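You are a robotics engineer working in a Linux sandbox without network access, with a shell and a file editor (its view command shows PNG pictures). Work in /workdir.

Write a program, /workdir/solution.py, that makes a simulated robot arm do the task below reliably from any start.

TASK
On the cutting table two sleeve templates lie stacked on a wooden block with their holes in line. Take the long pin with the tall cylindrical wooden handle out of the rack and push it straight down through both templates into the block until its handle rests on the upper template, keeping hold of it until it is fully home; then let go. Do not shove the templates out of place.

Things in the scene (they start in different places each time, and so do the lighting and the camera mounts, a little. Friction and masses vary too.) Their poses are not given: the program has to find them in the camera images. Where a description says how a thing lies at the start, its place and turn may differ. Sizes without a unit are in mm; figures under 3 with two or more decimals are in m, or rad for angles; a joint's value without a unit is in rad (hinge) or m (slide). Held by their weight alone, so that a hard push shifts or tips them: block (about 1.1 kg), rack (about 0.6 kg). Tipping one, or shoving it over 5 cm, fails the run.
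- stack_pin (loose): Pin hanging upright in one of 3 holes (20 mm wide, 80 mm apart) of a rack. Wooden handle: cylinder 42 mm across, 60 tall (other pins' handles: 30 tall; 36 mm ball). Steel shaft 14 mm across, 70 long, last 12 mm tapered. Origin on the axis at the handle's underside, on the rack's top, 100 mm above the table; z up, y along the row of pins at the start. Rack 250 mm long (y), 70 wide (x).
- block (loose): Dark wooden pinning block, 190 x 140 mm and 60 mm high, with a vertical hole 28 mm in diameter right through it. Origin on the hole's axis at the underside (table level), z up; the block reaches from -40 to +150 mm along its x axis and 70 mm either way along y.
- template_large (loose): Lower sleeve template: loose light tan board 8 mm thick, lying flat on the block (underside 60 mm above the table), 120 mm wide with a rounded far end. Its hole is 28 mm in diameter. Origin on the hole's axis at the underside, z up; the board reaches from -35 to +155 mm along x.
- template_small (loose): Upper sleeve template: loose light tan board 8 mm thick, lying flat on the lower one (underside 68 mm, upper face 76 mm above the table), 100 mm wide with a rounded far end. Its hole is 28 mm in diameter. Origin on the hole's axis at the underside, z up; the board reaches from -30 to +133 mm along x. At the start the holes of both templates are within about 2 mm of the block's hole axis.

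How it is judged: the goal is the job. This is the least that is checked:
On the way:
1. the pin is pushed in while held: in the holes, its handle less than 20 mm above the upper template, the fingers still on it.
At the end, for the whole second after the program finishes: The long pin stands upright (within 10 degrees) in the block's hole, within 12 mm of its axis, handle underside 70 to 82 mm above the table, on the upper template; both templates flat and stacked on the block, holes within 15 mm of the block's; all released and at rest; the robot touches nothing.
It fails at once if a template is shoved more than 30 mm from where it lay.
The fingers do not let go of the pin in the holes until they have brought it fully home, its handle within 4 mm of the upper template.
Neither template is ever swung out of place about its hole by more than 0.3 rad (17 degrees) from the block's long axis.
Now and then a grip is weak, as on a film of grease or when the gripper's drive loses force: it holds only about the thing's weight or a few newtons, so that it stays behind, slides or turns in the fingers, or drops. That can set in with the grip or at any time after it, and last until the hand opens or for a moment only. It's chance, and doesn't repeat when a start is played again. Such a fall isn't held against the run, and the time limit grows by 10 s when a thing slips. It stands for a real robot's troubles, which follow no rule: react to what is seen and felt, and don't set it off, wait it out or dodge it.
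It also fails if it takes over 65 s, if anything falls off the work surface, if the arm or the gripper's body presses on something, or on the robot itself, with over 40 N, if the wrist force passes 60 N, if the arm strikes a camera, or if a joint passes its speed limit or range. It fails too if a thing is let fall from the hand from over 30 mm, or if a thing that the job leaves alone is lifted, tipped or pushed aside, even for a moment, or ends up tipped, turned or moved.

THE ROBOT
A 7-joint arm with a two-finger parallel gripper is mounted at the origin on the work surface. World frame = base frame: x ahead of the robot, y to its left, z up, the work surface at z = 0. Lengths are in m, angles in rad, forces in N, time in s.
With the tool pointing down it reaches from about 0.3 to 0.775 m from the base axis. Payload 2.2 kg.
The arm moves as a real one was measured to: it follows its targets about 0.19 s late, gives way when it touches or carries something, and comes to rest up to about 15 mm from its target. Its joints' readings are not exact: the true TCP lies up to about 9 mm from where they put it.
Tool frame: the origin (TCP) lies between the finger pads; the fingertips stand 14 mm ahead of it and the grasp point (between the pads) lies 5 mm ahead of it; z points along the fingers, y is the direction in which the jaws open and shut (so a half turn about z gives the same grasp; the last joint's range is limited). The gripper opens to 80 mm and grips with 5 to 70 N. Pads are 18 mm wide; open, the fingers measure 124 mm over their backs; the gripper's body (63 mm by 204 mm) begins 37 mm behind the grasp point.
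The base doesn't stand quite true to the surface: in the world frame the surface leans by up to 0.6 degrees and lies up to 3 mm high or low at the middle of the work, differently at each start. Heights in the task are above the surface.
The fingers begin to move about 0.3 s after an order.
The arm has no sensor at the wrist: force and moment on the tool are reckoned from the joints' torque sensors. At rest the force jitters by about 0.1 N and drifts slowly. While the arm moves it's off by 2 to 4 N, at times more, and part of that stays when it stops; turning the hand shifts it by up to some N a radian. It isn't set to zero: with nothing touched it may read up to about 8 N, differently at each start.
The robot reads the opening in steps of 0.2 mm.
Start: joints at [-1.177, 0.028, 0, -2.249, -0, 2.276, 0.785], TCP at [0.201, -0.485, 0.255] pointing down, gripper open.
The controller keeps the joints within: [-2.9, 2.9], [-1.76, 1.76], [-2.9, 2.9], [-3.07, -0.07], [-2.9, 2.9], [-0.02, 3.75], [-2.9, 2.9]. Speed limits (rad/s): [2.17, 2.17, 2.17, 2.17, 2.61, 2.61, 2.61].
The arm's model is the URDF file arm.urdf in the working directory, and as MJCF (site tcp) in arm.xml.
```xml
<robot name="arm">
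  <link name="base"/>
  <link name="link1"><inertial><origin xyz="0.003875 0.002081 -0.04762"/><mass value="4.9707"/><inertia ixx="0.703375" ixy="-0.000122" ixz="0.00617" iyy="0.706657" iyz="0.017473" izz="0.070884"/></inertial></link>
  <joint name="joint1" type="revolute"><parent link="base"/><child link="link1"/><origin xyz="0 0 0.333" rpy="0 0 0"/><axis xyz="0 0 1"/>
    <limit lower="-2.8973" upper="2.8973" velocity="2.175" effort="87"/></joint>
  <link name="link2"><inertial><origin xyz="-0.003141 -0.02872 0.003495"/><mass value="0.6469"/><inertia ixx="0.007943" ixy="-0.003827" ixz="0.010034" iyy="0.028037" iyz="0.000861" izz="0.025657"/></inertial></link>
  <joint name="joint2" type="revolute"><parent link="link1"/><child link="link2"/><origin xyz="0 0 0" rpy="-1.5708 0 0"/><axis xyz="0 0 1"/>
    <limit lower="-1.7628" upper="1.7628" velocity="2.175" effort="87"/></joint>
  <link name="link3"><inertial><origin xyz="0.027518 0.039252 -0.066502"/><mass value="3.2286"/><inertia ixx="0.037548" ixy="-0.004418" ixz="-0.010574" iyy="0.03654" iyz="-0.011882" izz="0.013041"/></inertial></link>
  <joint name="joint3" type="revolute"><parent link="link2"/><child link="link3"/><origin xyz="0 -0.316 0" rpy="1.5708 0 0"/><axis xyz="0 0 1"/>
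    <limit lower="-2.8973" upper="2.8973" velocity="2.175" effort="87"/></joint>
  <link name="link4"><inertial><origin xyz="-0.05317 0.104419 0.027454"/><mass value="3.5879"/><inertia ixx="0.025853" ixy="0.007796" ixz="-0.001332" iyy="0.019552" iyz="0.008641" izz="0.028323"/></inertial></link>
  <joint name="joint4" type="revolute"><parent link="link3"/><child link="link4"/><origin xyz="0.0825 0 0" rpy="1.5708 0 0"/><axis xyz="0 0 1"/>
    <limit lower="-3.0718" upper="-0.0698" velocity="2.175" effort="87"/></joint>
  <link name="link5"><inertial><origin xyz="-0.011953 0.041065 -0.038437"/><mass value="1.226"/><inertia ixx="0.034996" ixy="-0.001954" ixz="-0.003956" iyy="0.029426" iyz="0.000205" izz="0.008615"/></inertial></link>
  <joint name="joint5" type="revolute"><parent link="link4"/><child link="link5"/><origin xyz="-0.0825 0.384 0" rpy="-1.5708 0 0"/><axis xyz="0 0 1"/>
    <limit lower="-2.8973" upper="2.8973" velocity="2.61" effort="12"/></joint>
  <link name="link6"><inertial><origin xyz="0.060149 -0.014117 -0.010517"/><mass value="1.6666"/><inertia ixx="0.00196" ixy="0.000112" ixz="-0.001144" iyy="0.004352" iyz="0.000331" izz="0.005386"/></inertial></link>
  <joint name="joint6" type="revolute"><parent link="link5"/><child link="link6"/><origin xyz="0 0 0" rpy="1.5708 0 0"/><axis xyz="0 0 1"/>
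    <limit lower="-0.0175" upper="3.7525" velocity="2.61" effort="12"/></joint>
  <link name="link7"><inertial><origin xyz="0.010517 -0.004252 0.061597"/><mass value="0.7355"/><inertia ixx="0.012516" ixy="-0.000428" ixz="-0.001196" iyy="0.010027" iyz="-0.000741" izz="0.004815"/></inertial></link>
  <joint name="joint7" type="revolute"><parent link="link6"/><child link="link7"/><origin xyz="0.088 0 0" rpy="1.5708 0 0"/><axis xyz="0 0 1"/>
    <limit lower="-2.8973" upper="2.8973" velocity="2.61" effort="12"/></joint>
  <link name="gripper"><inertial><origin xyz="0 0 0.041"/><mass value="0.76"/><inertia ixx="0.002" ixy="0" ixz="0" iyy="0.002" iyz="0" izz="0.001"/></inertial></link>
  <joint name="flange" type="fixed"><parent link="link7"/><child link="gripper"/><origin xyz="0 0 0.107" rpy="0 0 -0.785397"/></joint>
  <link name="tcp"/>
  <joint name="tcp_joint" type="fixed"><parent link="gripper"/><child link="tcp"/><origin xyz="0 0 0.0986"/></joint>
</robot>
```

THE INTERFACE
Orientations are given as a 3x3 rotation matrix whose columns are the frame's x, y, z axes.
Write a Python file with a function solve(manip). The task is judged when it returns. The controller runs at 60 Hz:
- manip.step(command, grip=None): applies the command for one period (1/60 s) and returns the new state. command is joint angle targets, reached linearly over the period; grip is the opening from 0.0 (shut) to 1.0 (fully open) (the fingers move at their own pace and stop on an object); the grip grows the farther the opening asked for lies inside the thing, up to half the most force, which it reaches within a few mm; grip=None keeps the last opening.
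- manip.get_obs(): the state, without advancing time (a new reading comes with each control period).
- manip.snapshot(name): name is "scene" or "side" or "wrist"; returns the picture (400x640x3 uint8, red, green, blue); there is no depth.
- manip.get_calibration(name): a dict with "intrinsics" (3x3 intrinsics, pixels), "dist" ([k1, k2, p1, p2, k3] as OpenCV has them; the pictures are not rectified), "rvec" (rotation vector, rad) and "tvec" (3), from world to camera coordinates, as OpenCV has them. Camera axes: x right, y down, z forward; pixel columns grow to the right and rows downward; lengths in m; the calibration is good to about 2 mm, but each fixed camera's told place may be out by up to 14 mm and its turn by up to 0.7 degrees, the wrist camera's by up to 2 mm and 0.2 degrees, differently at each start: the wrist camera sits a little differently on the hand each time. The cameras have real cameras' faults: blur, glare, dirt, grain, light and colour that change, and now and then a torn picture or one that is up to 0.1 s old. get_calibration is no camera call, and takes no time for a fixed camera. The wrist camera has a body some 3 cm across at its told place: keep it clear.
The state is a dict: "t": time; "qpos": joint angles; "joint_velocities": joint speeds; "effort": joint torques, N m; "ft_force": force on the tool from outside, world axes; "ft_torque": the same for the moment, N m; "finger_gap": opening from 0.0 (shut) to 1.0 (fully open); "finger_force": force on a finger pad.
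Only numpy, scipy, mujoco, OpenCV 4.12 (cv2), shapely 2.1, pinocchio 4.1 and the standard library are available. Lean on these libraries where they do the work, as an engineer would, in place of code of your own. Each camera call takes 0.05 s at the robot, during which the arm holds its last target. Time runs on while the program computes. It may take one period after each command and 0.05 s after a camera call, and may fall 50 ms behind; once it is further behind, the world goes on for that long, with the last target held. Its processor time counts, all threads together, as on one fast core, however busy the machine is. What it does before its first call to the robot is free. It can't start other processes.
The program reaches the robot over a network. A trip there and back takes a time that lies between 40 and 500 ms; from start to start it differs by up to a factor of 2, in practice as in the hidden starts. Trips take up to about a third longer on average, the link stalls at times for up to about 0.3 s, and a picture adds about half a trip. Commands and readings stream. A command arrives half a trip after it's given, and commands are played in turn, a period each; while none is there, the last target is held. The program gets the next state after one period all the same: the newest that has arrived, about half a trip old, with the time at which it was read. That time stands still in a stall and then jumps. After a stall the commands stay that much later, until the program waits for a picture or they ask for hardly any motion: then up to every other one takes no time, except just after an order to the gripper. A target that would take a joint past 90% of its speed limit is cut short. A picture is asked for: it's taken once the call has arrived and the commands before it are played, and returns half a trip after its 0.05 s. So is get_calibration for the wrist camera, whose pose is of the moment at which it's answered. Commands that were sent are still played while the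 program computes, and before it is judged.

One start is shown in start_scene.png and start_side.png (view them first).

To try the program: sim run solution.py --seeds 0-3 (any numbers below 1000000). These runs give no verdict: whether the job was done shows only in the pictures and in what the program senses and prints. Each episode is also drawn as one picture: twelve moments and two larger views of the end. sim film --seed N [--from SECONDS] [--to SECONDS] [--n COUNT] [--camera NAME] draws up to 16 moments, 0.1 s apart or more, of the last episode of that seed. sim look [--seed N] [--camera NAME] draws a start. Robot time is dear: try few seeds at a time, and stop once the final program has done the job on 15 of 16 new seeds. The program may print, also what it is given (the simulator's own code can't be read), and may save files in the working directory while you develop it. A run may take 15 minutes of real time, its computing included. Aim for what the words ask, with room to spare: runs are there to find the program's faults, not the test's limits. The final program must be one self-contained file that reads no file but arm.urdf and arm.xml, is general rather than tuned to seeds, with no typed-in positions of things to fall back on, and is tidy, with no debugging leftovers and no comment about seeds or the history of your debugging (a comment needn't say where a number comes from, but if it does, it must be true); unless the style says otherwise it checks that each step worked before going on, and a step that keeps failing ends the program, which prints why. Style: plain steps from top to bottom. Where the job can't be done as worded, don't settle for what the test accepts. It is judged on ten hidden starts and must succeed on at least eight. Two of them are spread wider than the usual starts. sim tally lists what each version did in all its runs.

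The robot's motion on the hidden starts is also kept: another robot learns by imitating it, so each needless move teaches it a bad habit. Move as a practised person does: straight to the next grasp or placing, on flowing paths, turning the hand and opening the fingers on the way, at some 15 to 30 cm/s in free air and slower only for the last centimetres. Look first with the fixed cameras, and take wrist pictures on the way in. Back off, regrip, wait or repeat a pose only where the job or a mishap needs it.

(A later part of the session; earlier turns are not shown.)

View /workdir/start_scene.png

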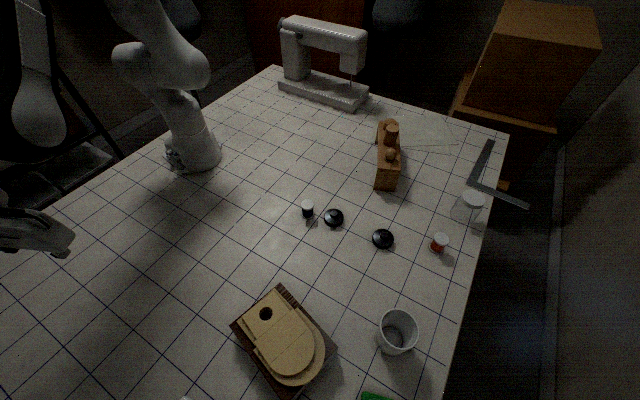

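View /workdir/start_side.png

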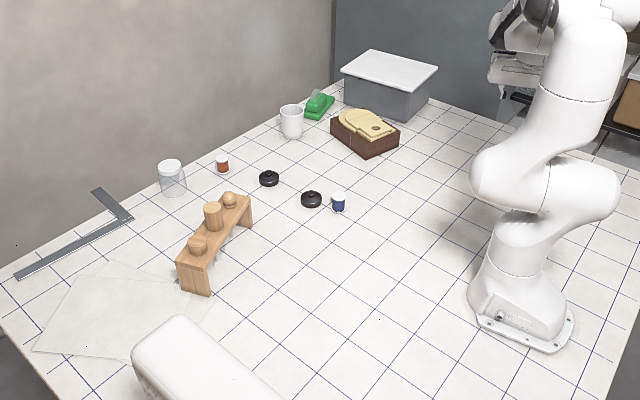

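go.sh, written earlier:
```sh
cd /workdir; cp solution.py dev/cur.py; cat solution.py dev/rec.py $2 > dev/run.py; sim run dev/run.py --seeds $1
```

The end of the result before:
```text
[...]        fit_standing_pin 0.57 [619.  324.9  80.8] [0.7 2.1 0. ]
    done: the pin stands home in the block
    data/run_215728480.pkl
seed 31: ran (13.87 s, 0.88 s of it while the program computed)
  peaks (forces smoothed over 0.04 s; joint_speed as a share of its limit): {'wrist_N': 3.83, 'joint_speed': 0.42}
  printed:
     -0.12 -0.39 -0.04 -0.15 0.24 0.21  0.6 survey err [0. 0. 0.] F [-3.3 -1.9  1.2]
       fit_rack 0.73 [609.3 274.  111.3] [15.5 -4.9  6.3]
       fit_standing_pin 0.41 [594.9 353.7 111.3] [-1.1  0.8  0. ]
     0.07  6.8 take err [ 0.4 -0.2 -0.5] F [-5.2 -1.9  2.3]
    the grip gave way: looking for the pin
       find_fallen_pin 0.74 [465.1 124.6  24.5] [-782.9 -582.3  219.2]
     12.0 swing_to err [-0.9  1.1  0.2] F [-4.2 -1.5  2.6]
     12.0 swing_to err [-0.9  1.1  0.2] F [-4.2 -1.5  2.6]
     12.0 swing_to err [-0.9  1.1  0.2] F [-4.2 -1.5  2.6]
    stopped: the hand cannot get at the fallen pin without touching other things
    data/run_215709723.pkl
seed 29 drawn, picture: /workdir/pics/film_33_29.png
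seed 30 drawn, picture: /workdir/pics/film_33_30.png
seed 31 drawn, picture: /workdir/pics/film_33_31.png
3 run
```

```bash
cd /workdir; python3 - <<'E'
import sys,pickle,numpy as np
d=pickle.load(open('data/run_215711387.pkl','rb'));print(d['log'][-1][0].round(2))
s=open('solution.py').read()
def between(a,b,new):
    global s
    i=s.index(a);j=s.index(b,i);s=s[:i]+new+s[j:]
def rep(a,b):
    global s
    assert a in s,a
    s=s.replace(a,b)
between("    q = distant_joints(at_swing_height","def swing_to",'''    end = distant_joints(approach[-1], robot.q)
    if end is None:
        return None
    try:
        back = route(end, [(T, FAST) for T in (*approach[::-1], at_swing_height(approach[0]))], 0.1)
    except Failure:
        return None
    return back[-1] if (back > LOW + 0.12).all() and (back < HIGH - 0.12).all() else None


''')
rep("low, high = LOW + 0.25, HIGH - 0.25","low, high = LOW + 0.22, HIGH - 0.22")
rep("(-0.046, 0.046)","(-NARROW / 2 - 0.012, NARROW / 2 + 0.012)")
rep("MARGIN = 0.006\n","MARGIN = 0.004\nNARROW = 0.055          # the opening for a lying handle, which may have neighbours\n")
rep('''    best = swing_to(robot, scene, [approach_to(lying''','''    robot.opening = NARROW
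    best = swing_to(robot, scene, [approach_to(lying''')
rep('''    robot.opening, robot.load = OPEN, 0.0
    if not robot.wait''','''    robot.opening, robot.load = opening, 0.0
    if not robot.wait''')
rep("def open_fingers(robot):","def open_fingers(robot, opening=OPEN):")
rep('''    start = robot.target()
    before''','''    start, opening = robot.target(), robot.opening
    before''')
rep('''        open_fingers(robot)
        robot.opening = SHUT''','''        open_fingers(robot, opening)
        robot.opening = SHUT''')
between("            slots = sorted(","    raise Failure(\"the fixed",'''            seen = [(view, T) for view, (T, score) in zip(views, rack_fits) if score > SEEN]
            tall = {slot: np.mean([tallness(view, slot_pose(T, slot)) for view, T in seen]) for slot in (-1, 0, 1)}
            return SimpleNamespace(stack=raised(stack, DROOP), rack=raised(rack, DROOP), tall=tall, slot=None,
                                   views=views, rack_fits=rack_fits, start=robot.q)
''')
rep("and ranks the slots: the long pin's comes first.","and how tall the handle in each slot looks.")
rep("def locate_in_slot(robot, scene, slot):","def locate_in_slot(robot, scene, slot, belief=0.0):")
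rep("returns the exact pose of the long pin there, or None.\"\"\"","returns the exact pose of the long pin there, or None.\n    `belief` is the tallness that other cameras have seen there.\"\"\"")
rep("tallness(view, pin) > 0.04","tallness(view, pin) + belief / 2 > 0.03")
rep('''    for slot in scene.slots:
        pin = locate_in_slot(robot, scene, slot)''','''    for slot in sorted(scene.tall, key=scene.tall.get, reverse=True):
        pin = locate_in_slot(robot, scene, slot, scene.tall[slot])''')
rep("HANDLE_SEEN = 0.36","HANDLE_SEEN = 0.33")
open('solution.py','w').write(s)
E
mv data/run_* data/drop/; bash dev/go.sh 29,31,32 dev/inj_drop.py
```

```text
[-0.36  0.08 -0.23 -2.68  0.05  2.76 -2.58]
seed 29: ran (42.28 s, 1.13 s of it while the program computed)
  peaks (forces smoothed over 0.04 s; joint_speed as a share of its limit): {'wrist_N': 6.43, 'joint_speed': 0.54}
  printed:
     0.29 0.12 -0.17 -0.18 -0.30 -0.29  0.6 survey err [ 0.  0. -0.] F [-2.8  2.5 -1. ]
       fit_rack 0.69 [ 390.  -359.5  109.7] [  3.3 -18.4   4.7]
       fit_standing_pin 0.54 [ 351.3 -427.2  109.7] [-0.1  2.3  0. ]
     0.19  4.1 take err [ 0.3 -0.   0. ] F [-3.8  3.   0.3]
    the grip gave way: looking for the pin
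       find_fallen_pin 0.65 [ 374.6 -244.1   22.6] [-915.1  403.1    0.2]
      9.2 swing_to err [-0.7 -1.4 -0.5] F [-3.6  4.1  0.4]
     14.6 swing_to err [ 0.2 -0.1  3.1] F [-7.3 -2.9 -0.3]
       fit_fallen_pin 0.73 [ 382.2 -244.8   26.8] [ 7.6 -0.7  4.2]
     16.3 take err [ 0.9 -0.5  0.2] F [-5.6 -2.5 -0.4]
     23.1 swing_to err [ 1.5 -0.9  5.7] F [-9.2  1.1 -1.2]
     29.9 swing_to err [ 1.1 -0.3  5.4] F [-4.6 -2.5 -1.5]
       fit_fallen_pin 0.69 [404.5 247.4  18.6] [ 2.5  3.4 -3.9]
     31.6 take err [ 0.5 -0.1 -0.3] F [-2.5 -2.   0.1]
     36.2 swing_to err [-3.   1.3  0.3] F [-3.7 -2.9 -0. ]
       fit_held_pin 0.69 [18.8  0.7 31. ] [-592.7    0.3 -805.5]
       fit_hole 0.70 [486.  131.8  82.1] [ 7.5 12.6 -2.6]
       fit_hole 0.69 [486.  131.7  82.1] [-0.  -0.1 -0.1]
     39.1 insert err [1.7 0.5 6.8] F [-6.2 -6.1  8.7]
     39.1 press_home err [1.7 0.5 6.8] F [-6.2 -6.1  8.7]
       fit_standing_pin 0.57 [486.9 133.5  82.1] [0.9 1.7 0. ]
    done: the pin stands home in the block
    data/run_215813202.pkl
seed 31: ran (34.45 s, 1.33 s of it while the program computed)
  peaks (forces smoothed over 0.04 s; joint_speed as a share of its limit): {'wrist_N': 3.85, 'joint_speed': 0.42}
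  printed:
     -0.12 -0.39 -0.04 -0.15 0.24 0.21  0.6 survey err [0. 0. 0.] F [-3.3 -1.9  1.2]
       fit_rack 0.73 [609.3 274.  111.3] [15.5 -4.9  6.3]
       fit_standing_pin 0.42 [594.8 353.7 111.3] [-1.3  0.8  0. ]
     0.07  6.8 take err [ 0.5 -0.3 -0.9] F [-5.2 -2.3  2.4]
    the grip gave way: looking for the pin
       find_fallen_pin 0.69 [459.4 160.7  22.8] [-850.2 -526.3  -13.9]
     12.2 swing_to err [-0.8  0.9  0.1] F [-3.4 -2.9  0.8]
     14.8 swing_to err [0.3 1.  2.5] F [-5.9 -1.4  2.3]
       fit_fallen_pin 0.67 [459.1 161.2  22.8] [-0.3  0.4  0. ]
     16.5 take err [1.  0.2 0.5] F [-6.5 -2.8  1. ]
     19.9 swing_to err [ 0.4 -0.4  2.8] F [-5.1 -3.4 -1.8]
     25.2 swing_to err [ 0.3 -0.4  3.6] F [-4.9 -4.5 -0.6]
       fit_fallen_pin 0.69 [366.3 279.   21.8] [ 0.3 -1.  -1. ]
     26.8 take err [ 0.2 -1.   0.1] F [-7.6 -6.2  0.6]
     31.1 swing_to err [-1.  3.  0.] F [-5.8 -2.5 -2.4]
       fit_held_pin 0.61 [20.9  0.4 32.2] [-629.     0.9 -777.4]
       fit_hole 0.46 [ 544.1 -279.2   74.9] [ -0.7  -2.6 -11.1]
       fit_hole 0.42 [ 544.2 -278.6   75.5] [0.1 0.6 0.6]
       fit_held_pin 0.61 [20.9  0.4 32.2] [-629.     0.9 -777.4]
       fit_hole 0.47 [ 544.2 -278.4   75.2] [ -0.6  -1.8 -10.9]
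       fit_hole 0.42 [ 544.4 -277.2   76.4] [0.2 1.2 1.3]
       fit_held_pin 0.61 [20.9  0.4 32.2] [-629.     0.9 -777.4]
       fit_hole 0.47 [ 544.3 -278.3   75.2] [ -0.5  -1.7 -10.9]
       fit_hole 0.42 [ 545.  -275.    78.8] [0.7 3.3 3.6]
       fit_held_pin 0.61 [21.   0.2 32.2] [-629.     0.9 -777.4]
       fit_hole 0.46 [ 543.9 -279.5   74.1] [ -0.9  -2.9 -11.9]
       fit_hole 0.43 [ 544.2 -278.    75.5] [0.3 1.5 1.4]
    stopped: the wrist camera does not show the hole and the pin clearly
    data/run_215806207.pkl
seed 32: ran (18.15 s, 1.2 s of it while the program computed)
  peaks (forces smoothed over 0.04 s; joint_speed as a share of its limit): {'wrist_N': 2.97, 'joint_speed': 0.37}
  printed:
     0.13 -0.02 -0.04 -0.24 0.10 0.24  0.9 survey err [-0.  0.  0.] F [ 2.4 -0.4  2.7]
       fit_rack 0.71 [438.7 187.2 107.6] [  6.5 -10.1   2.6]
       fit_standing_pin 0.60 [417.  265.3 107.6] [-0.8  0.8  0. ]
     0.21  6.8 take err [-0.3 -0.4 -0.2] F [1.8 0.9 4.7]
    the grip gave way: looking for the pin
       find_fallen_pin 0.46 [443.1 102.6  27.4] [ 286.3 -930.5  228.6]
       find_fallen_pin 0.44 [404.1 106.3  21.3] [-257.7  966.2    0. ]
       find_fallen_pin 0.47 [447.  105.7  30.7] [ 280.  -936.8  209.7]
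    stopped: the fallen pin is nowhere to be seen
    data/run_215786595.pkl
seed 29 drawn, picture: /workdir/pics/film_36_29.png
seed 31 drawn, picture: /workdir/pics/film_36_31.png
seed 32 drawn, picture: /workdir/pics/film_36_32.png
3 run
```

```bash
cd /workdir; python3 dev/show.py data/run_215806207.pkl data/run_215786595.pkl; python3 -c "
import cv2;a=cv2.imread('pics/a.png');print(a.shape);cv2.imwrite('pics/a.png',a[400:2000])"
```

View /workdir/pics/a.png

View /workdir/pics/film_36_29.png

```text
(2400, 1920, 3)
```

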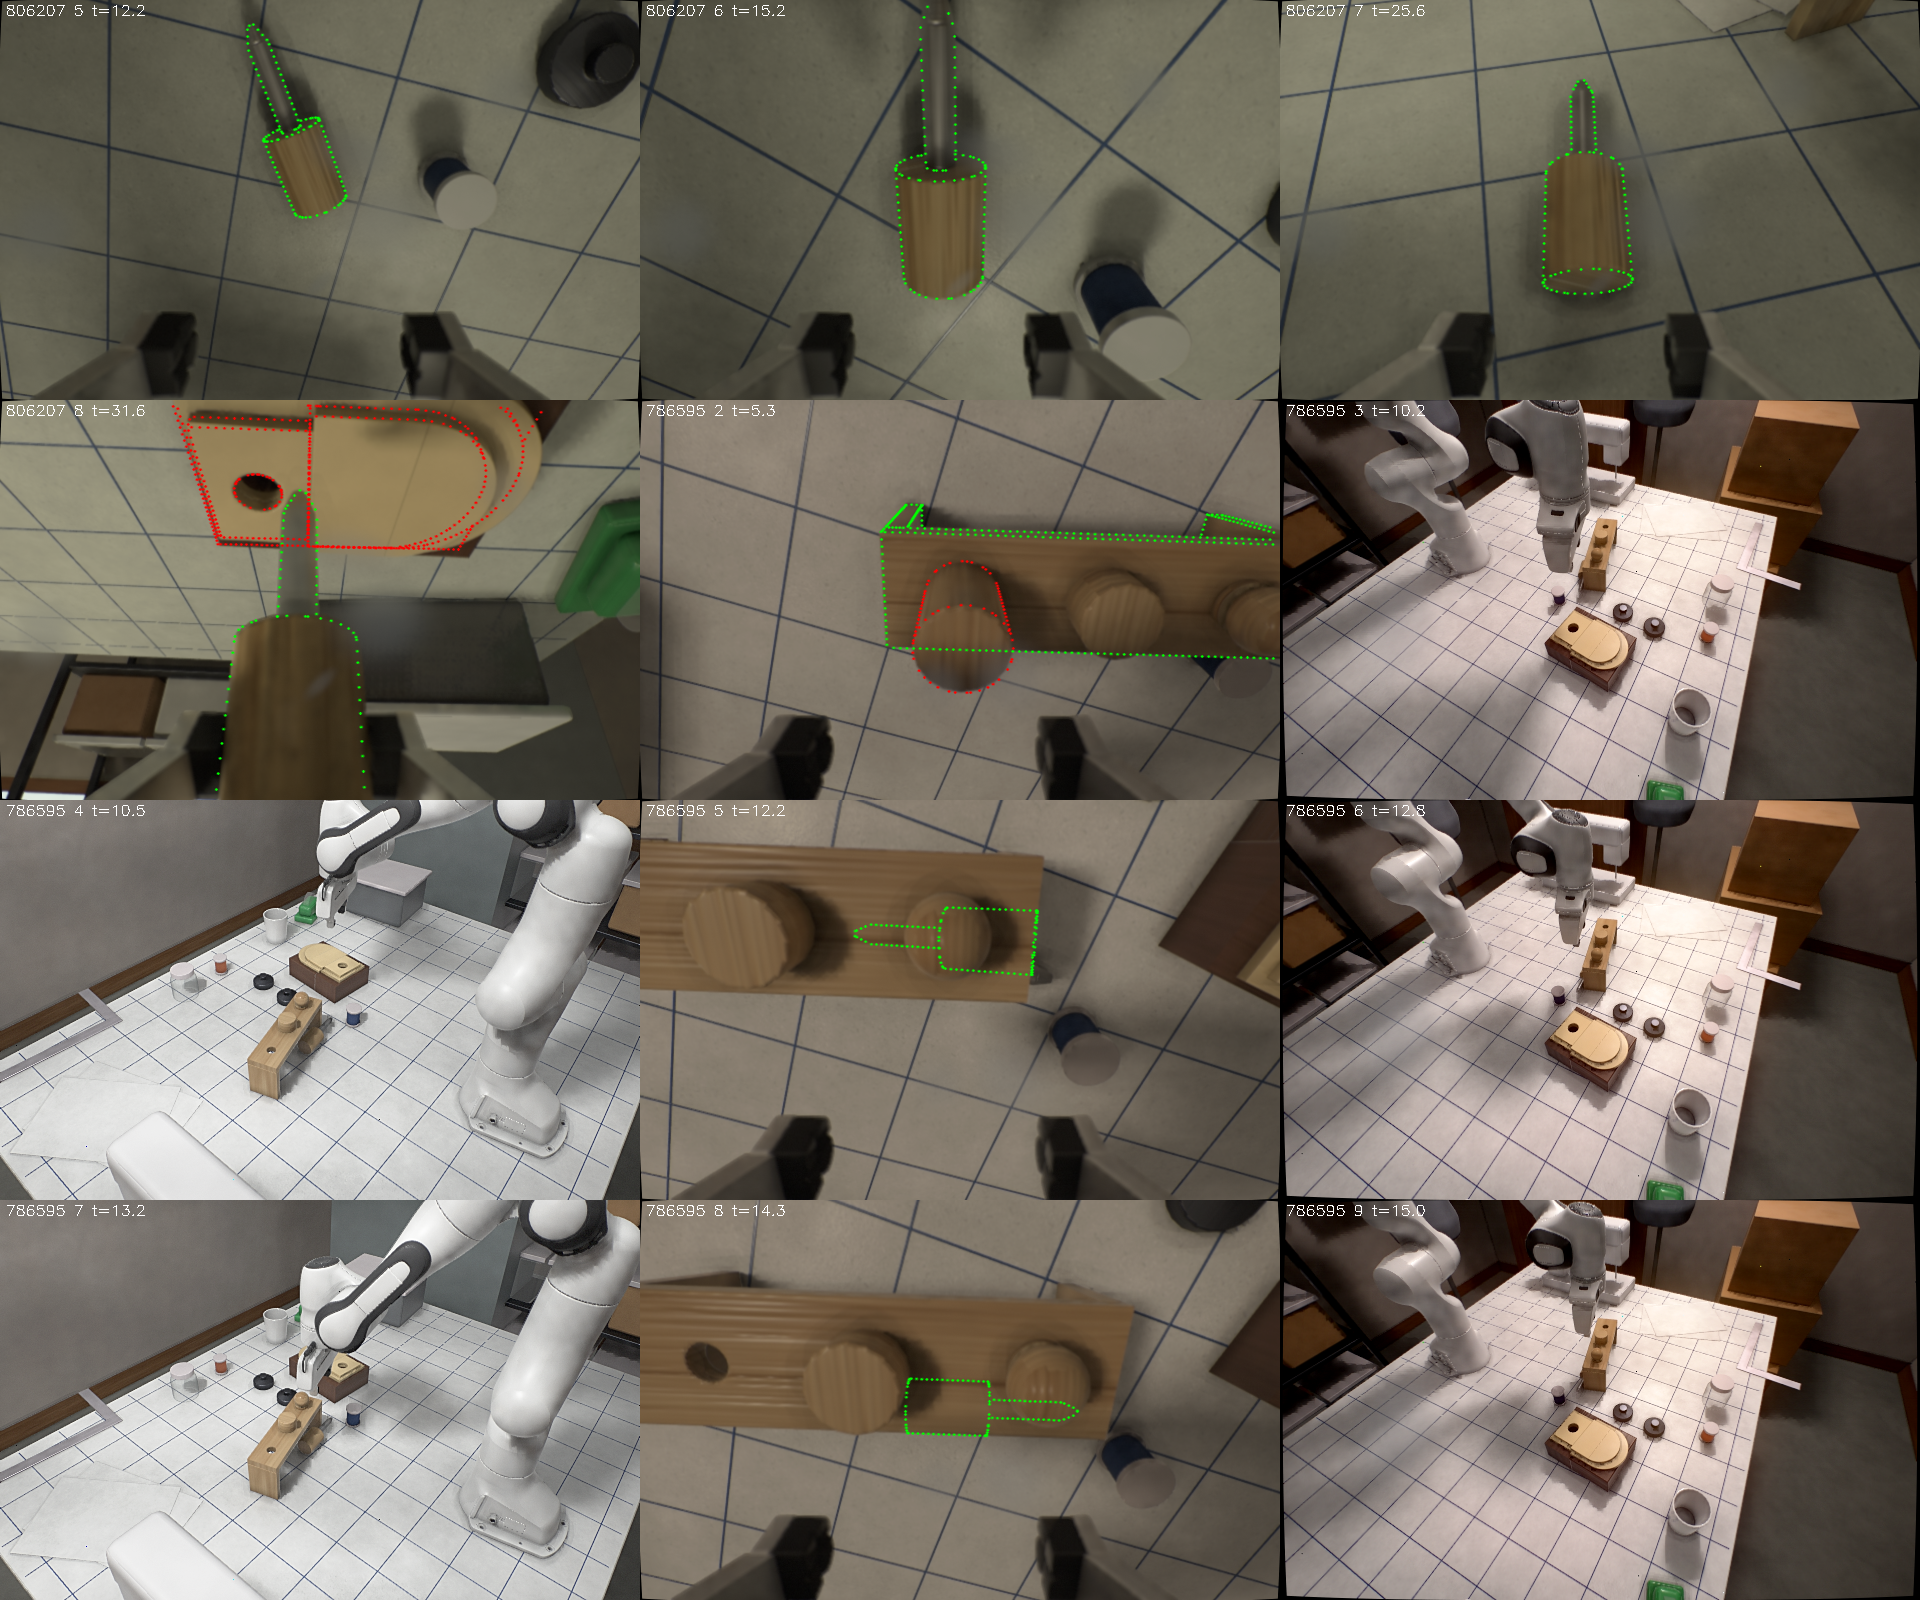

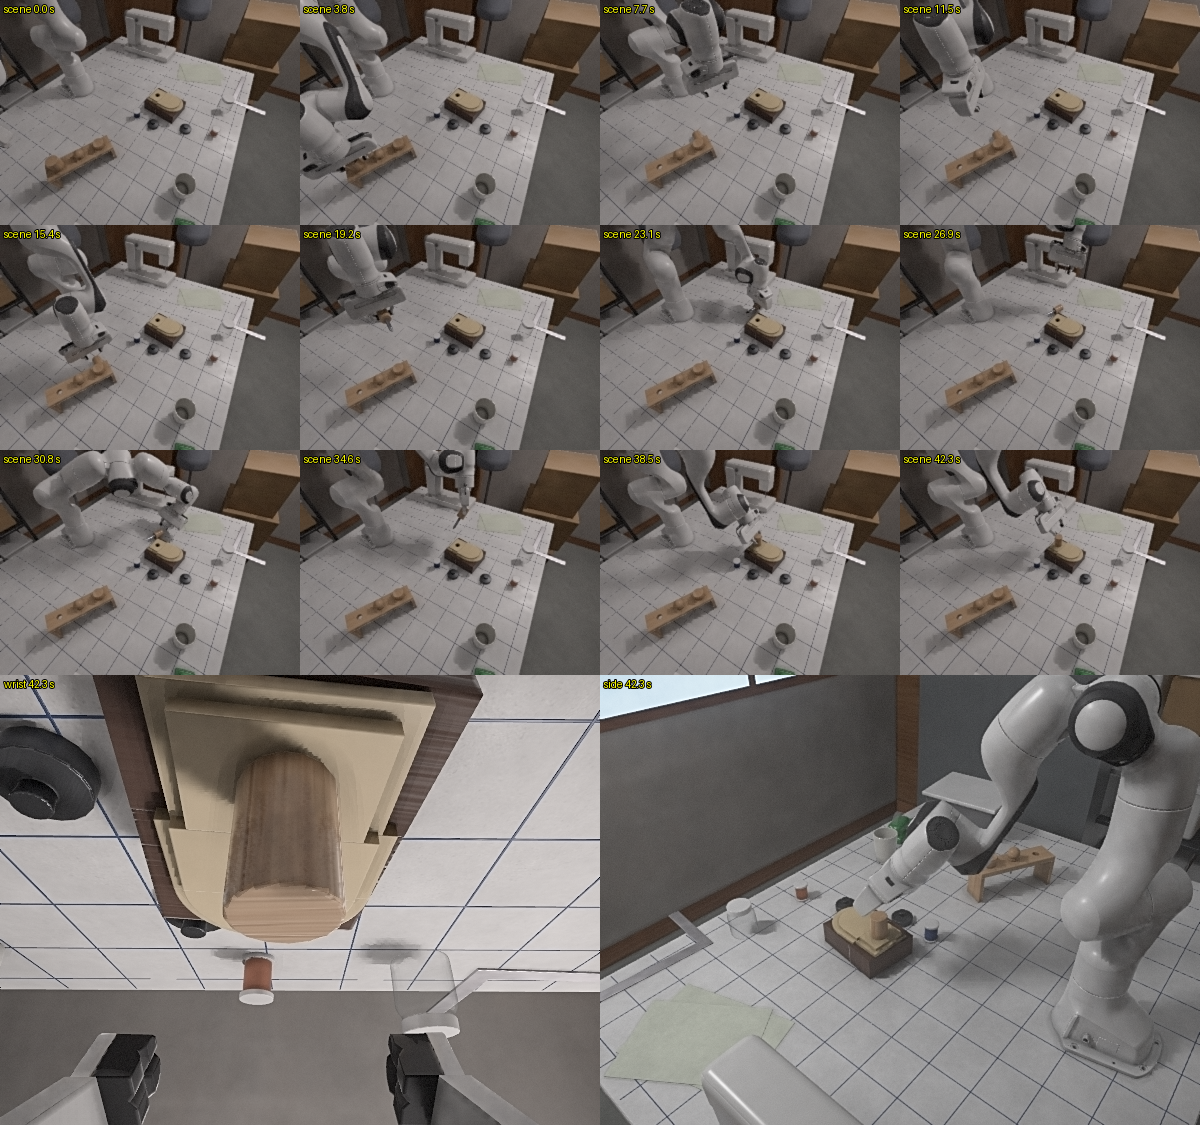

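```bash
cd /workdir; python3 - <<'E'
s=open('solution.py').read()
def between(a,b,new):
    global s
    i=s.index(a);j=s.index(b,i);s=s[:i]+new+s[j:]
between('def fit_hole','def fit_held_pin','''def fit_hole(view, stack, others, reach):
    """The stack's pose from close by. The hole gives the direction, and the block's outline the distance;
    from a slant the templates may hide the block, and their outline serves instead."""
    hole = hole_seen_from(apply(np.linalg.inv(stack), view.eye))
    for distance in (reach, 0.009):
        stack, _ = fit(view, hole, stack, level_moves(distance), others, 0.002, (np.inf,))
    moves = [spin(0.08 * Z), shift(0.003 * stack[:3, 1]), depth_move(view, stack, 0.016)]
    for parts, in_front in ((BLOCK, [*others, (TEMPLATES, stack)]), (TEMPLATES, others)):
        T, _ = fit(view, parts, stack, moves, in_front, 0.003, (np.inf,))
        T, score = fit(view, parts, T, level_moves(0.003, 0.03) + [depth_move(view, T, 0.006)], in_front, 0.003, (3, 0.7))
        if score > 0.58:
            break
    return fit(view, hole_seen_from(apply(np.linalg.inv(T), view.eye)), T, level_moves(0.006), others, 0.001, (np.inf, 1))


''')
s=s.replace("pin_score > 0.45 and hole_score > 0.55","pin_score > 0.42 and hole_score > 0.58")
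open('solution.py','w').write(s)
E
mv data/run_* data/drop/
cat > dev/t7.py <<'E'
import sys;sys.path.insert(0,'.')
import solution as S
from solution import *
import pickle,glob
np.set_printoptions(precision=1,suppress=True,linewidth=200)
def mk(p): return View(p['picture'],dict(intrinsics=p['K'],dist=np.zeros(5)),p['pose'])
rng=np.random.default_rng(0);B=S.BLOCK
for f in sorted(glob.glob('data/*/run_*')):
    d=pickle.load(open(f,'rb'));F=[x for x in d['fits'] if x[1]=='STACK' and x[0]>1]
    if not F: continue
    i=F[0][0];v=mk(d['pics'][i]);pin=[x for x in d['fits'] if x[0]==i and x[1]=='PIN'][0][3];o=[(PIN,pin)]
    def go(T): return fit_hole(v,fit_hole(v,T,o,.03)[0],o,.012)
    T,s=go(F[0][2]);r=[go(frame(T[:3,3]+rng.uniform(-1,1,3)*[.02,.02,.007],turn(rng.uniform(-.04,.04)*Z)@T[:3,:3])) for _ in range(12)]
    P=np.array([x[0][:3,3]-T[:3,3] for x in r])*1e3
    off=fit(v,hole_seen_from(apply(np.linalg.inv(T),v.eye)),T@frame([.05,0,0]),level_moves(.025),o,.001)[1]
    print(f[-13:],T[:3,3]*1e3,'%.2f'%s,abs(P).max(0),'min %.2f'%min(x[1] for x in r),'no hole %.2f'%off)
E
OMP_NUM_THREADS=1 python3 dev/t7.py
cat > dev/inj_misc.py <<'E'
# first carry: let the pin fall back into its slot; second: report a weak grip; third: let it fall in the hole
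_I={'phase':0,'n':0,'z':None,'aimed':False}
_aim=aim
def aim(*a):
    h=_aim(*a);_I['aimed']=h[2,3];return h
def _inject(r):
    z=r.target()[2,3]
    if r.load and _I['z'] is None: _I['z']=z
    if _I['phase']==0 and r.load and (z>_I['z']+.002 or _I['n']):
        _I['n']+=1;r.manip.force=.6 if _I['n']<16 else None
        if _I['n']==16: _I.update(phase=1,n=0)
    elif _I['phase']==1 and not r.load: _I['phase']=2
    elif _I['phase']==2 and r.load and z>_I['z']+.03: _I['phase']=3
    if _I['phase']==3:
        r.state=dict(r.state,finger_force=6.)
        if not r.load: _I['phase']=4
    if _I['phase']==4 and _I['aimed'] and (z<_I['aimed']+.075 or _I['n']):
        _I['n']+=1;r.manip.force=.6 if _I['n']<16 else None
E
bash dev/go.sh 33,34 dev/inj_misc.py
```

```text
215446866.pkl [ 546.1 -269.    86.1] 0.71 [22.5 56.9 15.4] min 0.00 no hole 0.35
215728480.pkl [618.3 322.8  80.8] 0.85 [47.4 48.8 27.4] min 0.26 no hole 0.35
215806207.pkl [ 544.6 -277.2   77. ] 0.84 [10.8 65.  24.4] min 0.21 no hole 0.31
215813202.pkl [486.  131.7  82.1] 0.82 [37.7  5.5 12.7] min 0.16 no hole 0.66
214746233.pkl [619.8 220.   86. ] 0.79 [31.6 12.8 10.4] min 0.41 no hole 0.09
214746350.pkl [ 488.5 -130.9   80.1] 0.78 [23.1 16.8 23. ] min 0.18 no hole 0.04
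214757526.pkl [422.4 219.8  81.5] 0.84 [0.3 0.1 0.7] min 0.83 no hole 0.04
215307153.pkl [636.2 178.5  79.8] 0.78 [0.2 0.2 0.3] min 0.77 no hole 0.14
215307585.pkl [ 517.  -216.4   82.4] 0.78 [0.3 0.2 0.4] min 0.78 no hole 0.04
215307888.pkl [423.1 219.8  81.9] 0.83 [0.1 0.2 0.3] min 0.83 no hole 0.05
215308631.pkl [639.3 288.3  85. ] 0.71 [38.8 17.2  3.7] min 0.33 no hole 0.03
seed 33: ran (16.81 s, 0.46 s of it while the program computed)
  peaks (forces smoothed over 0.04 s; joint_speed as a share of its limit): {'wrist_N': 3.62, 'joint_speed': 0.39}
  printed:
     0.02 -0.20 -0.09 -0.23 0.09 0.28  0.9 survey err [0. 0. 0.] F [0.4 0.8 3.2]
       fit_rack 0.76 [572.4 207.4 105.1] [15.5 -8.3  0.1]
       fit_standing_pin 0.65 [571.2 288.4 105.1] [-0.5  1.   0. ]
     0.22  7.2 take err [ 0.3 -0.4 -0.6] F [-1.3 -1.5  2.2]
    the grip gave way: looking for the pin
    stopped: the fallen pin is nowhere to be seen
    data/run_215889538.pkl
seed 34: ran (23.85 s, 0.68 s of it while the program computed)
  peaks (forces smoothed over 0.04 s; joint_speed as a share of its limit): {'wrist_N': 12.91, 'joint_speed': 0.27}
  printed:
     -0.07 -0.37 -0.13 -0.23 0.18 0.21  0.8 survey err [-0.  0. -0.] F [-5.6  1.9  5. ]
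       fit_rack 0.72 [ 534.4 -259.   104.6] [ 7.2 -8.4 -0.4]
       fit_standing_pin 0.56 [ 548.9 -178.7  104.6] [0.5 1.5 0. ]
     0.19  5.4 take err [-0.  -0.2 -0.6] F [-4.1  2.3  6.1]
    the grip gave way: looking for the pin
       fit_rack 0.71 [ 534.5 -258.6  104. ] [ 0.   0.3 -0.7]
       fit_standing_pin 0.57 [ 548.6 -180.6  104. ] [ 0.  -0.7  0. ]
     0.21  9.9 take err [ 0.3 -0.  -0.2] F [-3.7  2.8  6.7]
    the grip gave way: looking for the pin
       fit_rack 0.70 [ 534.5 -258.6  104.2] [0.  0.  0.2]
       fit_standing_pin 0.57 [ 548.7 -181.5  104.2] [ 0.3 -1.7  0. ]
     0.21 14.9 take err [-0.1  0.3 -0.3] F [-4.6  1.9  6. ]
       fit_held_pin 0.72 [-0.5  0.  40.1] [   -7.8    -0.  -1000. ]
       fit_hole 0.74 [409.  246.9  78.7] [ 5.2  4.8 -2. ]
       fit_hole 0.74 [409.4 246.8  79.8] [ 0.4 -0.1  1.1]
     20.6 insert err [ 4.3  1.8 20. ] F [-8.7  0.8 16. ]
     20.6 press_home err [ 4.3  1.8 20. ] F [-8.7  0.8 16. ]
       fit_standing_pin 0.66 [407.6 248.6  79.8] [-1.8  1.8  0. ]
    done: the pin stands home in the block
    data/run_215898857.pkl
seed 33 drawn, picture: /workdir/pics/film_38_33.png
seed 34 drawn, picture: /workdir/pics/film_38_34.png
2 run
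```

```bash
cd /workdir; python3 - <<'E'
s=open('solution.py').read()
def between(a,b,new):
    global s
    i=s.index(a);j=s.index(b,i);s=s[:i]+new+s[j:]
def rep(a,b):
    global s
    assert a in s,a
    s=s.replace(a,b)
rep('''    for distance in (reach, 0.009):
        stack, _ = fit(view, hole, stack, level_moves(distance), others, 0.002, (np.inf,))
''','''    stack, _ = fit(view, hole, stack, level_moves(reach), (), 0.002, (np.inf,))
    stack, _ = fit(view, hole, stack, level_moves(0.009), others, 0.002, (np.inf,))
''')
rep('''    for _ in range(TRIES + 1):
        view, hand, fingers = robot.look("wrist")''','''    for attempt in range(TRIES + 1):
        if attempt > 1:  # the pin may be hiding the hole
            aside = unit(robot.target()[:3, :3] @ (Y - X) * [1, 1, 0])
            robot.move([(frame(0.015 * aside) @ robot.target(), 0.08)], blend=0.3)
        view, hand, fingers = robot.look("wrist")''')
rep('''        views = [robot.look("scene"), robot.look("side")]
        place = find_new_wood(aligned(views, scene), aligned(scene.views, scene), scene.stack)
''','''        place = look_for_new_wood(robot, scene)
''')
i=s.index("def aligned(");j=s.index("def go_to_fallen");al=s[i:j];s=s[:i]+s[j:]
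rep("def locate_fallen(",al+'''def look_for_new_wood(robot, scene):
    views = [robot.look("scene"), robot.look("side")]
    return find_new_wood(aligned(views, scene), aligned(scene.views, scene), scene.stack)


def locate_fallen(''')
between("def locate_again","\n# ---",'''def locate_again(robot, scene, taken_from):
    """Finds the pin after a slip. Returns where it is, its pose and the grasp for it."""
    open_fingers(robot)
    hand = robot.target()
    if level_distance(hand, scene.stack) < 0.05:
        go_above(robot, scene.stack, hand[:3, :3])
        pin = locate_in_hole(robot, scene)
        if pin is not None:
            return "hole", pin, standing_grasp(robot, pin)
    elif taken_from == "rack" and (level_distance(hand, slot_pose(scene.rack, scene.slot)) < 0.04
                                   or look_for_new_wood(robot, scene) is None):
        pin = locate_in_slot(robot, scene, scene.slot)
        if pin is not None:
            return "rack", pin, standing_grasp(robot, pin)
    return ("fallen", *go_to_fallen(robot, scene))

''')
rep("= locate_again(robot, scene)","= locate_again(robot, scene, where)")
rep('''    robot.move([(goal, FAST)], blend=0.6)''','''    legs = [(goal, FAST)]
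    if robot.target()[2, 3] < goal[2, 3] - 0.02:  # the fingers may still be beside the handle
        legs.insert(0, (raised(robot.target(), goal[2, 3] - robot.target()[2, 3]), 0.2))
    robot.move(legs, blend=0.6)''')
open('solution.py','w').write(s)
E
mv data/run_* data/drop/; OMP_NUM_THREADS=1 python3 dev/t7.py
cat > dev/inj_hole.py <<'E'
# lose the pin for good as its tip enters the hole (the fingers stay off it and read as shut)
_I={'n':0,'aimed':False,'over':False}
_aim=aim
def aim(*a):
    h=_aim(*a);_I['aimed']=h[2,3];return h
def _inject(r):
    if _I['aimed'] and not _I['over'] and (r.target()[2,3]<_I['aimed']+.095 or _I['n']):
        _I['n']+=1;r.manip.force=.7
        if not r.load: _I['over']=True;r.manip.force=None
        elif r.gap()>.046: r.state=dict(r.state,finger_gap=.034/.08)
E
cat > dev/inj_slot.py <<'E'
# look at the two wrong slots first, and at the empty slot afterwards
_lr=locate_in_rack
def locate_in_rack(robot,scene):
    for s in sorted(scene.tall,key=scene.tall.get)[:2]: print('WRONG SLOT ->',locate_in_slot(robot,scene,s) is not None)
    return _lr(robot,scene)
_lh=locate_in_hole
def locate_in_hole(robot,scene):
    p=_lh(robot,scene);print('EMPTY SLOT ->',locate_in_slot(robot,scene,scene.slot) is not None);return p
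E
bash dev/go.sh 33 dev/inj_misc.py; bash dev/go.sh 35 dev/inj_hole.py; bash dev/go.sh 31,36 dev/inj_slot.py
```

```text
215446866.pkl [ 546.1 -269.    86.1] 0.71 [22.5 56.9 15.4] min 0.00 no hole 0.35
215728480.pkl [618.3 322.8  80.8] 0.85 [0.4 0.2 0.5] min 0.84 no hole 0.35
215806207.pkl [ 544.6 -277.2   77. ] 0.84 [10.8 65.  24.4] min 0.21 no hole 0.31
215813202.pkl [486.  131.7  82.1] 0.82 [37.7  5.3 12.7] min 0.29 no hole 0.66
215898857.pkl [409.4 246.8  79.8] 0.74 [0.4 0.1 1.2] min 0.74 no hole 0.06
214746233.pkl [619.8 220.   86. ] 0.79 [25.4 11.7 25.7] min 0.38 no hole 0.09
214746350.pkl [ 488.5 -130.9   80.1] 0.78 [0.4 0.2 0.4] min 0.77 no hole 0.04
214757526.pkl [422.4 219.8  81.5] 0.84 [0.2 0.1 0.6] min 0.83 no hole 0.04
215307153.pkl [636.2 178.5  79.8] 0.78 [0.3 0.2 0.3] min 0.78 no hole 0.14
215307585.pkl [ 517.  -216.4   82.4] 0.78 [0.2 0.2 0.4] min 0.78 no hole 0.04
215307888.pkl [423.1 219.8  81.9] 0.83 [36.6 33.6  6.9] min 0.33 no hole 0.05
215308631.pkl [639.3 288.3  85. ] 0.71 [0.5 0.5 2.1] min 0.71 no hole 0.03
seed 33: ran (32.51 s, 0.68 s of it while the program computed)
  peaks (forces smoothed over 0.04 s; joint_speed as a share of its limit): {'wrist_N': 15.79, 'joint_speed': 0.35}
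  printed:
     0.02 -0.20 -0.09 -0.23 0.09 0.28  0.9 survey err [0. 0. 0.] F [0.4 0.8 3.2]
       fit_rack 0.76 [572.2 207.5 105.2] [15.3 -8.2  0.2]
       fit_standing_pin 0.64 [571.4 288.3 105.2] [-0.2  0.8  0. ]
     0.21  7.1 take err [ 0.3 -0.4 -0.8] F [-0.7 -0.7  3.1]
    the grip gave way: looking for the pin
       fit_rack 0.72 [572.4 207.4 104.8] [ 0.2 -0.2 -0.4]
       fit_standing_pin 0.68 [571.4 287.4 104.8] [-0.5  0.   0. ]
     0.22 12.9 take err [ 0.4 -0.4 -0.1] F [-0.7 -0.3  6.1]
    the grip gave way: looking for the pin
       fit_rack 0.73 [572.3 207.5 104.7] [-0.1  0.1 -0. ]
       fit_standing_pin 0.69 [571.4 285.9 104.7] [-0.5 -1.6  0. ]
     0.23 18.2 take err [-0.5  0.7  0. ] F [-0.4 -1.1  4.5]
       fit_held_pin 0.75 [-0.4  0.8 40.9] [ -12.1   -2.6 -999.9]
       fit_hole 0.80 [ 653.7 -181.8   80.1] [ 5.7 -8.2 -1. ]
       fit_hole 0.80 [ 653.8 -181.8   80.1] [ 0.1 -0.   0. ]
    the pin slid out of the fingers on its way in: looking for the pin
       fit_standing_pin 0.74 [ 655.1 -177.3   80.1] [1.3 4.6 0. ]
     27.5 take err [-0.1  2.5 -3.5] F [-0.7 -0.4  3.5]
     29.1 press_home err [ 1.2  2.1 10.2] F [-2.4  0.7 10.6]
       fit_standing_pin 0.75 [ 656.2 -176.9   80.1] [2.4 4.9 0. ]
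    done: the pin stands home in the block
    data/run_215989443.pkl
seed 33 drawn, picture: /workdir/pics/film_39_33.png
1 run
seed 35: ran (18.24 s, 0.53 s of it while the program computed)
  peaks (forces smoothed over 0.04 s; joint_speed as a share of its limit): {'wrist_N': 6.03, 'joint_speed': 0.31}
  printed:
     0.03 -0.43 0.10 -0.13 0.16 0.25  0.8 survey err [-0. -0. -0.] F [-1.7 -0.4 -0.4]
       fit_rack 0.70 [594.  164.6 106.6] [14.  -8.7  1.6]
       fit_standing_pin 0.54 [558.4 236.9 106.6] [-0.5  0.5  0. ]
     0.13  6.7 take err [ 0.  -0.3 -0.8] F [ 0.2  1.3 -0.4]
       fit_held_pin 0.69 [ 0.1  0.9 39.6] [ -12.4    0.7 -999.9]
       fit_hole 0.80 [ 492.  -188.7   79.7] [-1.5 -5.2 -2.6]
       fit_hole 0.80 [ 492.1 -188.6   79.6] [ 0.1  0.1 -0. ]
    the pin slid out of the fingers on its way in: looking for the pin
       fit_standing_pin 0.68 [ 490.3 -184.1   79.6] [-1.8  4.5  0. ]
     14.3 take err [0.3 0.4 0.5] F [-0.5  1.8 -1.4]
     15.0 press_home err [1.  0.1 7.4] F [-1.4  0.9  4.4]
       fit_standing_pin 0.68 [ 491.6 -185.7   79.6] [-0.5  2.8  0. ]
    done: the pin stands home in the block
    data/run_216015101.pkl
seed 35 drawn, picture: /workdir/pics/film_40_35.png
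1 run
seed 31: ran (25.16 s, 1.12 s of it while the program computed)
  peaks (forces smoothed over 0.04 s; joint_speed as a share of its limit): {'wrist_N': 6.24, 'joint_speed': 0.34}
  printed:
     -0.12 -0.39 -0.04 -0.15 0.24 0.21  0.6 survey err [0. 0. 0.] F [-3.3 -1.9  1.2]
       fit_rack 0.69 [611.9 273.5 107.2] [18.1 -5.5  2.2]
       fit_standing_pin 0.28 [622.  194.  107.2] [-3.  -0.5  0. ]
       fit_rack 0.58 [605.8 299.7 102.6] [12.  20.8 -2.4]
       fit_standing_pin 0.32 [624.3 222.2 102.6] [4.1 1.2 0. ]
       fit_rack 0.69 [612.1 273.4 107.2] [18.3 -5.5  2.2]
       fit_standing_pin 0.29 [620.  194.4 107.2] [-5.2 -0.1  0. ]
    WRONG SLOT -> False
       fit_rack 0.68 [610.3 273.7 109.1] [16.6 -5.2  4.1]
       fit_standing_pin 0.22 [614.9 268.9 109.1] [ 4.6 -4.8  0. ]
       fit_rack 0.69 [610.4 273.5 109.1] [16.6 -5.4  4.1]
       fit_standing_pin 0.23 [614.5 268.7 109.1] [ 4.1 -4.8  0. ]
       fit_rack 0.68 [610.3 273.7 108.8] [16.5 -5.2  3.8]
       fit_standing_pin 0.23 [614.8 268.7 108.8] [ 4.5 -5.   0. ]
    WRONG SLOT -> False
       fit_rack 0.72 [608.8 274.7 111. ] [15.  -4.2  6. ]
       fit_standing_pin 0.43 [594.2 354.1 111. ] [-1.   0.5  0. ]
     0.07 11.1 take err [ 0.5 -0.3 -0.9] F [-5.9 -0.3  1.2]
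       fit_held_pin 0.73 [-0.5  2.3 39.3] [ -20.    -2.1 -999.8]
       fit_hole 0.83 [ 540.5 -278.5   82.4] [-3.9 -2.5 -3.4]
       fit_hole 0.83 [ 540.4 -278.8   81.9] [-0.1 -0.2 -0.5]
     17.5 insert err [ 1.4 -0.4  8.6] F [-8.5 -1.7  4. ]
     17.5 press_home err [ 1.4 -0.4  8.6] F [-8.5 -1.7  4. ]
       fit_standing_pin 0.71 [ 540.6 -280.    81.9] [ 0.2 -1.3  0. ]
       fit_rack 0.68 [608.9 273.5 110.9] [ 0.2 -1.3 -0.1]
       fit_standing_pin 0.24 [595.9 352.4 110.9] [-0.2 -0.   0. ]
       fit_rack 0.69 [608.9 273.5 110.9] [ 0.2 -1.3 -0.1]
       fit_standing_pin 0.24 [596.  352.4 110.9] [0. 0. 0.]
       fit_rack 0.68 [608.9 273.5 110.9] [ 0.2 -1.3 -0.1]
       fit_standing_pin 0.24 [595.8 352.1 110.9] [-0.2 -0.3  0. ]
    EMPTY SLOT -> False
    done: the pin stands home in the block
    data/run_216046601.pkl
seed 36: ran (23.21 s, 1.09 s of it while the program computed)
  peaks (forces smoothed over 0.04 s; joint_speed as a share of its limit): {'wrist_N': 4.71, 'joint_speed': 0.32}
  printed:
     -0.27 -0.38 -0.15 -0.09 0.21 0.22  0.7 survey err [ 0. -0.  0.] F [-2.2 -0.6 -0.8]
       fit_rack 0.71 [ 477.8 -343.2  104.4] [ 2.4 -9.5 -0.6]
       fit_standing_pin 0.29 [ 483.6 -422.   104.4] [-5.   0.5  0. ]
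       fit_rack 0.71 [ 477.6 -343.4  103.9] [ 2.2 -9.7 -1.1]
       fit_standing_pin 0.29 [ 483.2 -422.2  103.9] [-5.   0.5  0. ]
       fit_rack 0.71 [ 477.6 -343.4  103.9] [ 2.2 -9.7 -1.1]
       fit_standing_pin 0.29 [ 483.5 -422.   103.9] [-4.7  0.7  0. ]
    WRONG SLOT -> False
       fit_rack 0.70 [ 477.2 -343.6  106.1] [ 1.7 -9.9  1.1]
       fit_standing_pin 0.26 [ 480.1 -348.8  106.1] [ 3.  -5.2  0. ]
       fit_rack 0.70 [ 477.2 -343.9  106.2] [  1.8 -10.2   1.2]
       fit_standing_pin 0.27 [ 482.2 -347.2  106.2] [ 4.9 -3.3  0. ]
       fit_rack 0.70 [ 477.2 -343.9  106.2] [  1.8 -10.2   1.2]
       fit_standing_pin 0.25 [ 481.7 -346.9  106.2] [ 4.5 -3.   0. ]
    WRONG SLOT -> False
       fit_rack 0.73 [ 476.5 -342.8  108.2] [ 1.1 -9.1  3.2]
       fit_standing_pin 0.45 [ 466.4 -261.8  108.2] [0.3 1.7 0. ]
     0.17  9.6 take err [ 0.2 -0.7  0.4] F [-0.8  2.   0.2]
       fit_held_pin 0.64 [-0.3  1.9 40.7] [   -7.7    -0.8 -1000. ]
       fit_hole 0.84 [600.9 245.2  82.1] [ 9.6 -2.6 -1.5]
       fit_hole 0.84 [601.1 245.1  82.3] [ 0.2 -0.1  0.2]
     15.7 insert err [1.  0.3 7.8] F [-1.8  1.8  1.9]
     15.7 press_home err [1.  0.3 7.8] F [-1.8  1.8  1.9]
       fit_standing_pin 0.58 [602.1 245.   82.3] [ 1.  -0.1  0. ]
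       fit_rack 0.73 [ 476.4 -343.1  107.7] [-0.1 -0.3 -0.5]
       fit_standing_pin 0.19 [ 469.4 -261.3  107.7] [3.5 2.5 0. ]
       fit_rack 0.73 [ 476.6 -343.2  108.7] [ 0.  -0.4  0.5]
       fit_standing_pin 0.19 [ 469.8 -263.3  108.7] [3.7 0.6 0. ]
       fit_rack 0.73 [ 476.5 -342.8  108.2] [0. 0. 0.]
       fit_standing_pin 0.19 [ 471.1 -261.   108.2] [5.  2.5 0. ]
    EMPTY SLOT -> False
    done: the pin stands home in the block
    data/run_216045881.pkl
seed 31 drawn, picture: /workdir/pics/film_42_31.png
seed 36 drawn, picture: /workdir/pics/film_42_36.png
2 run
```

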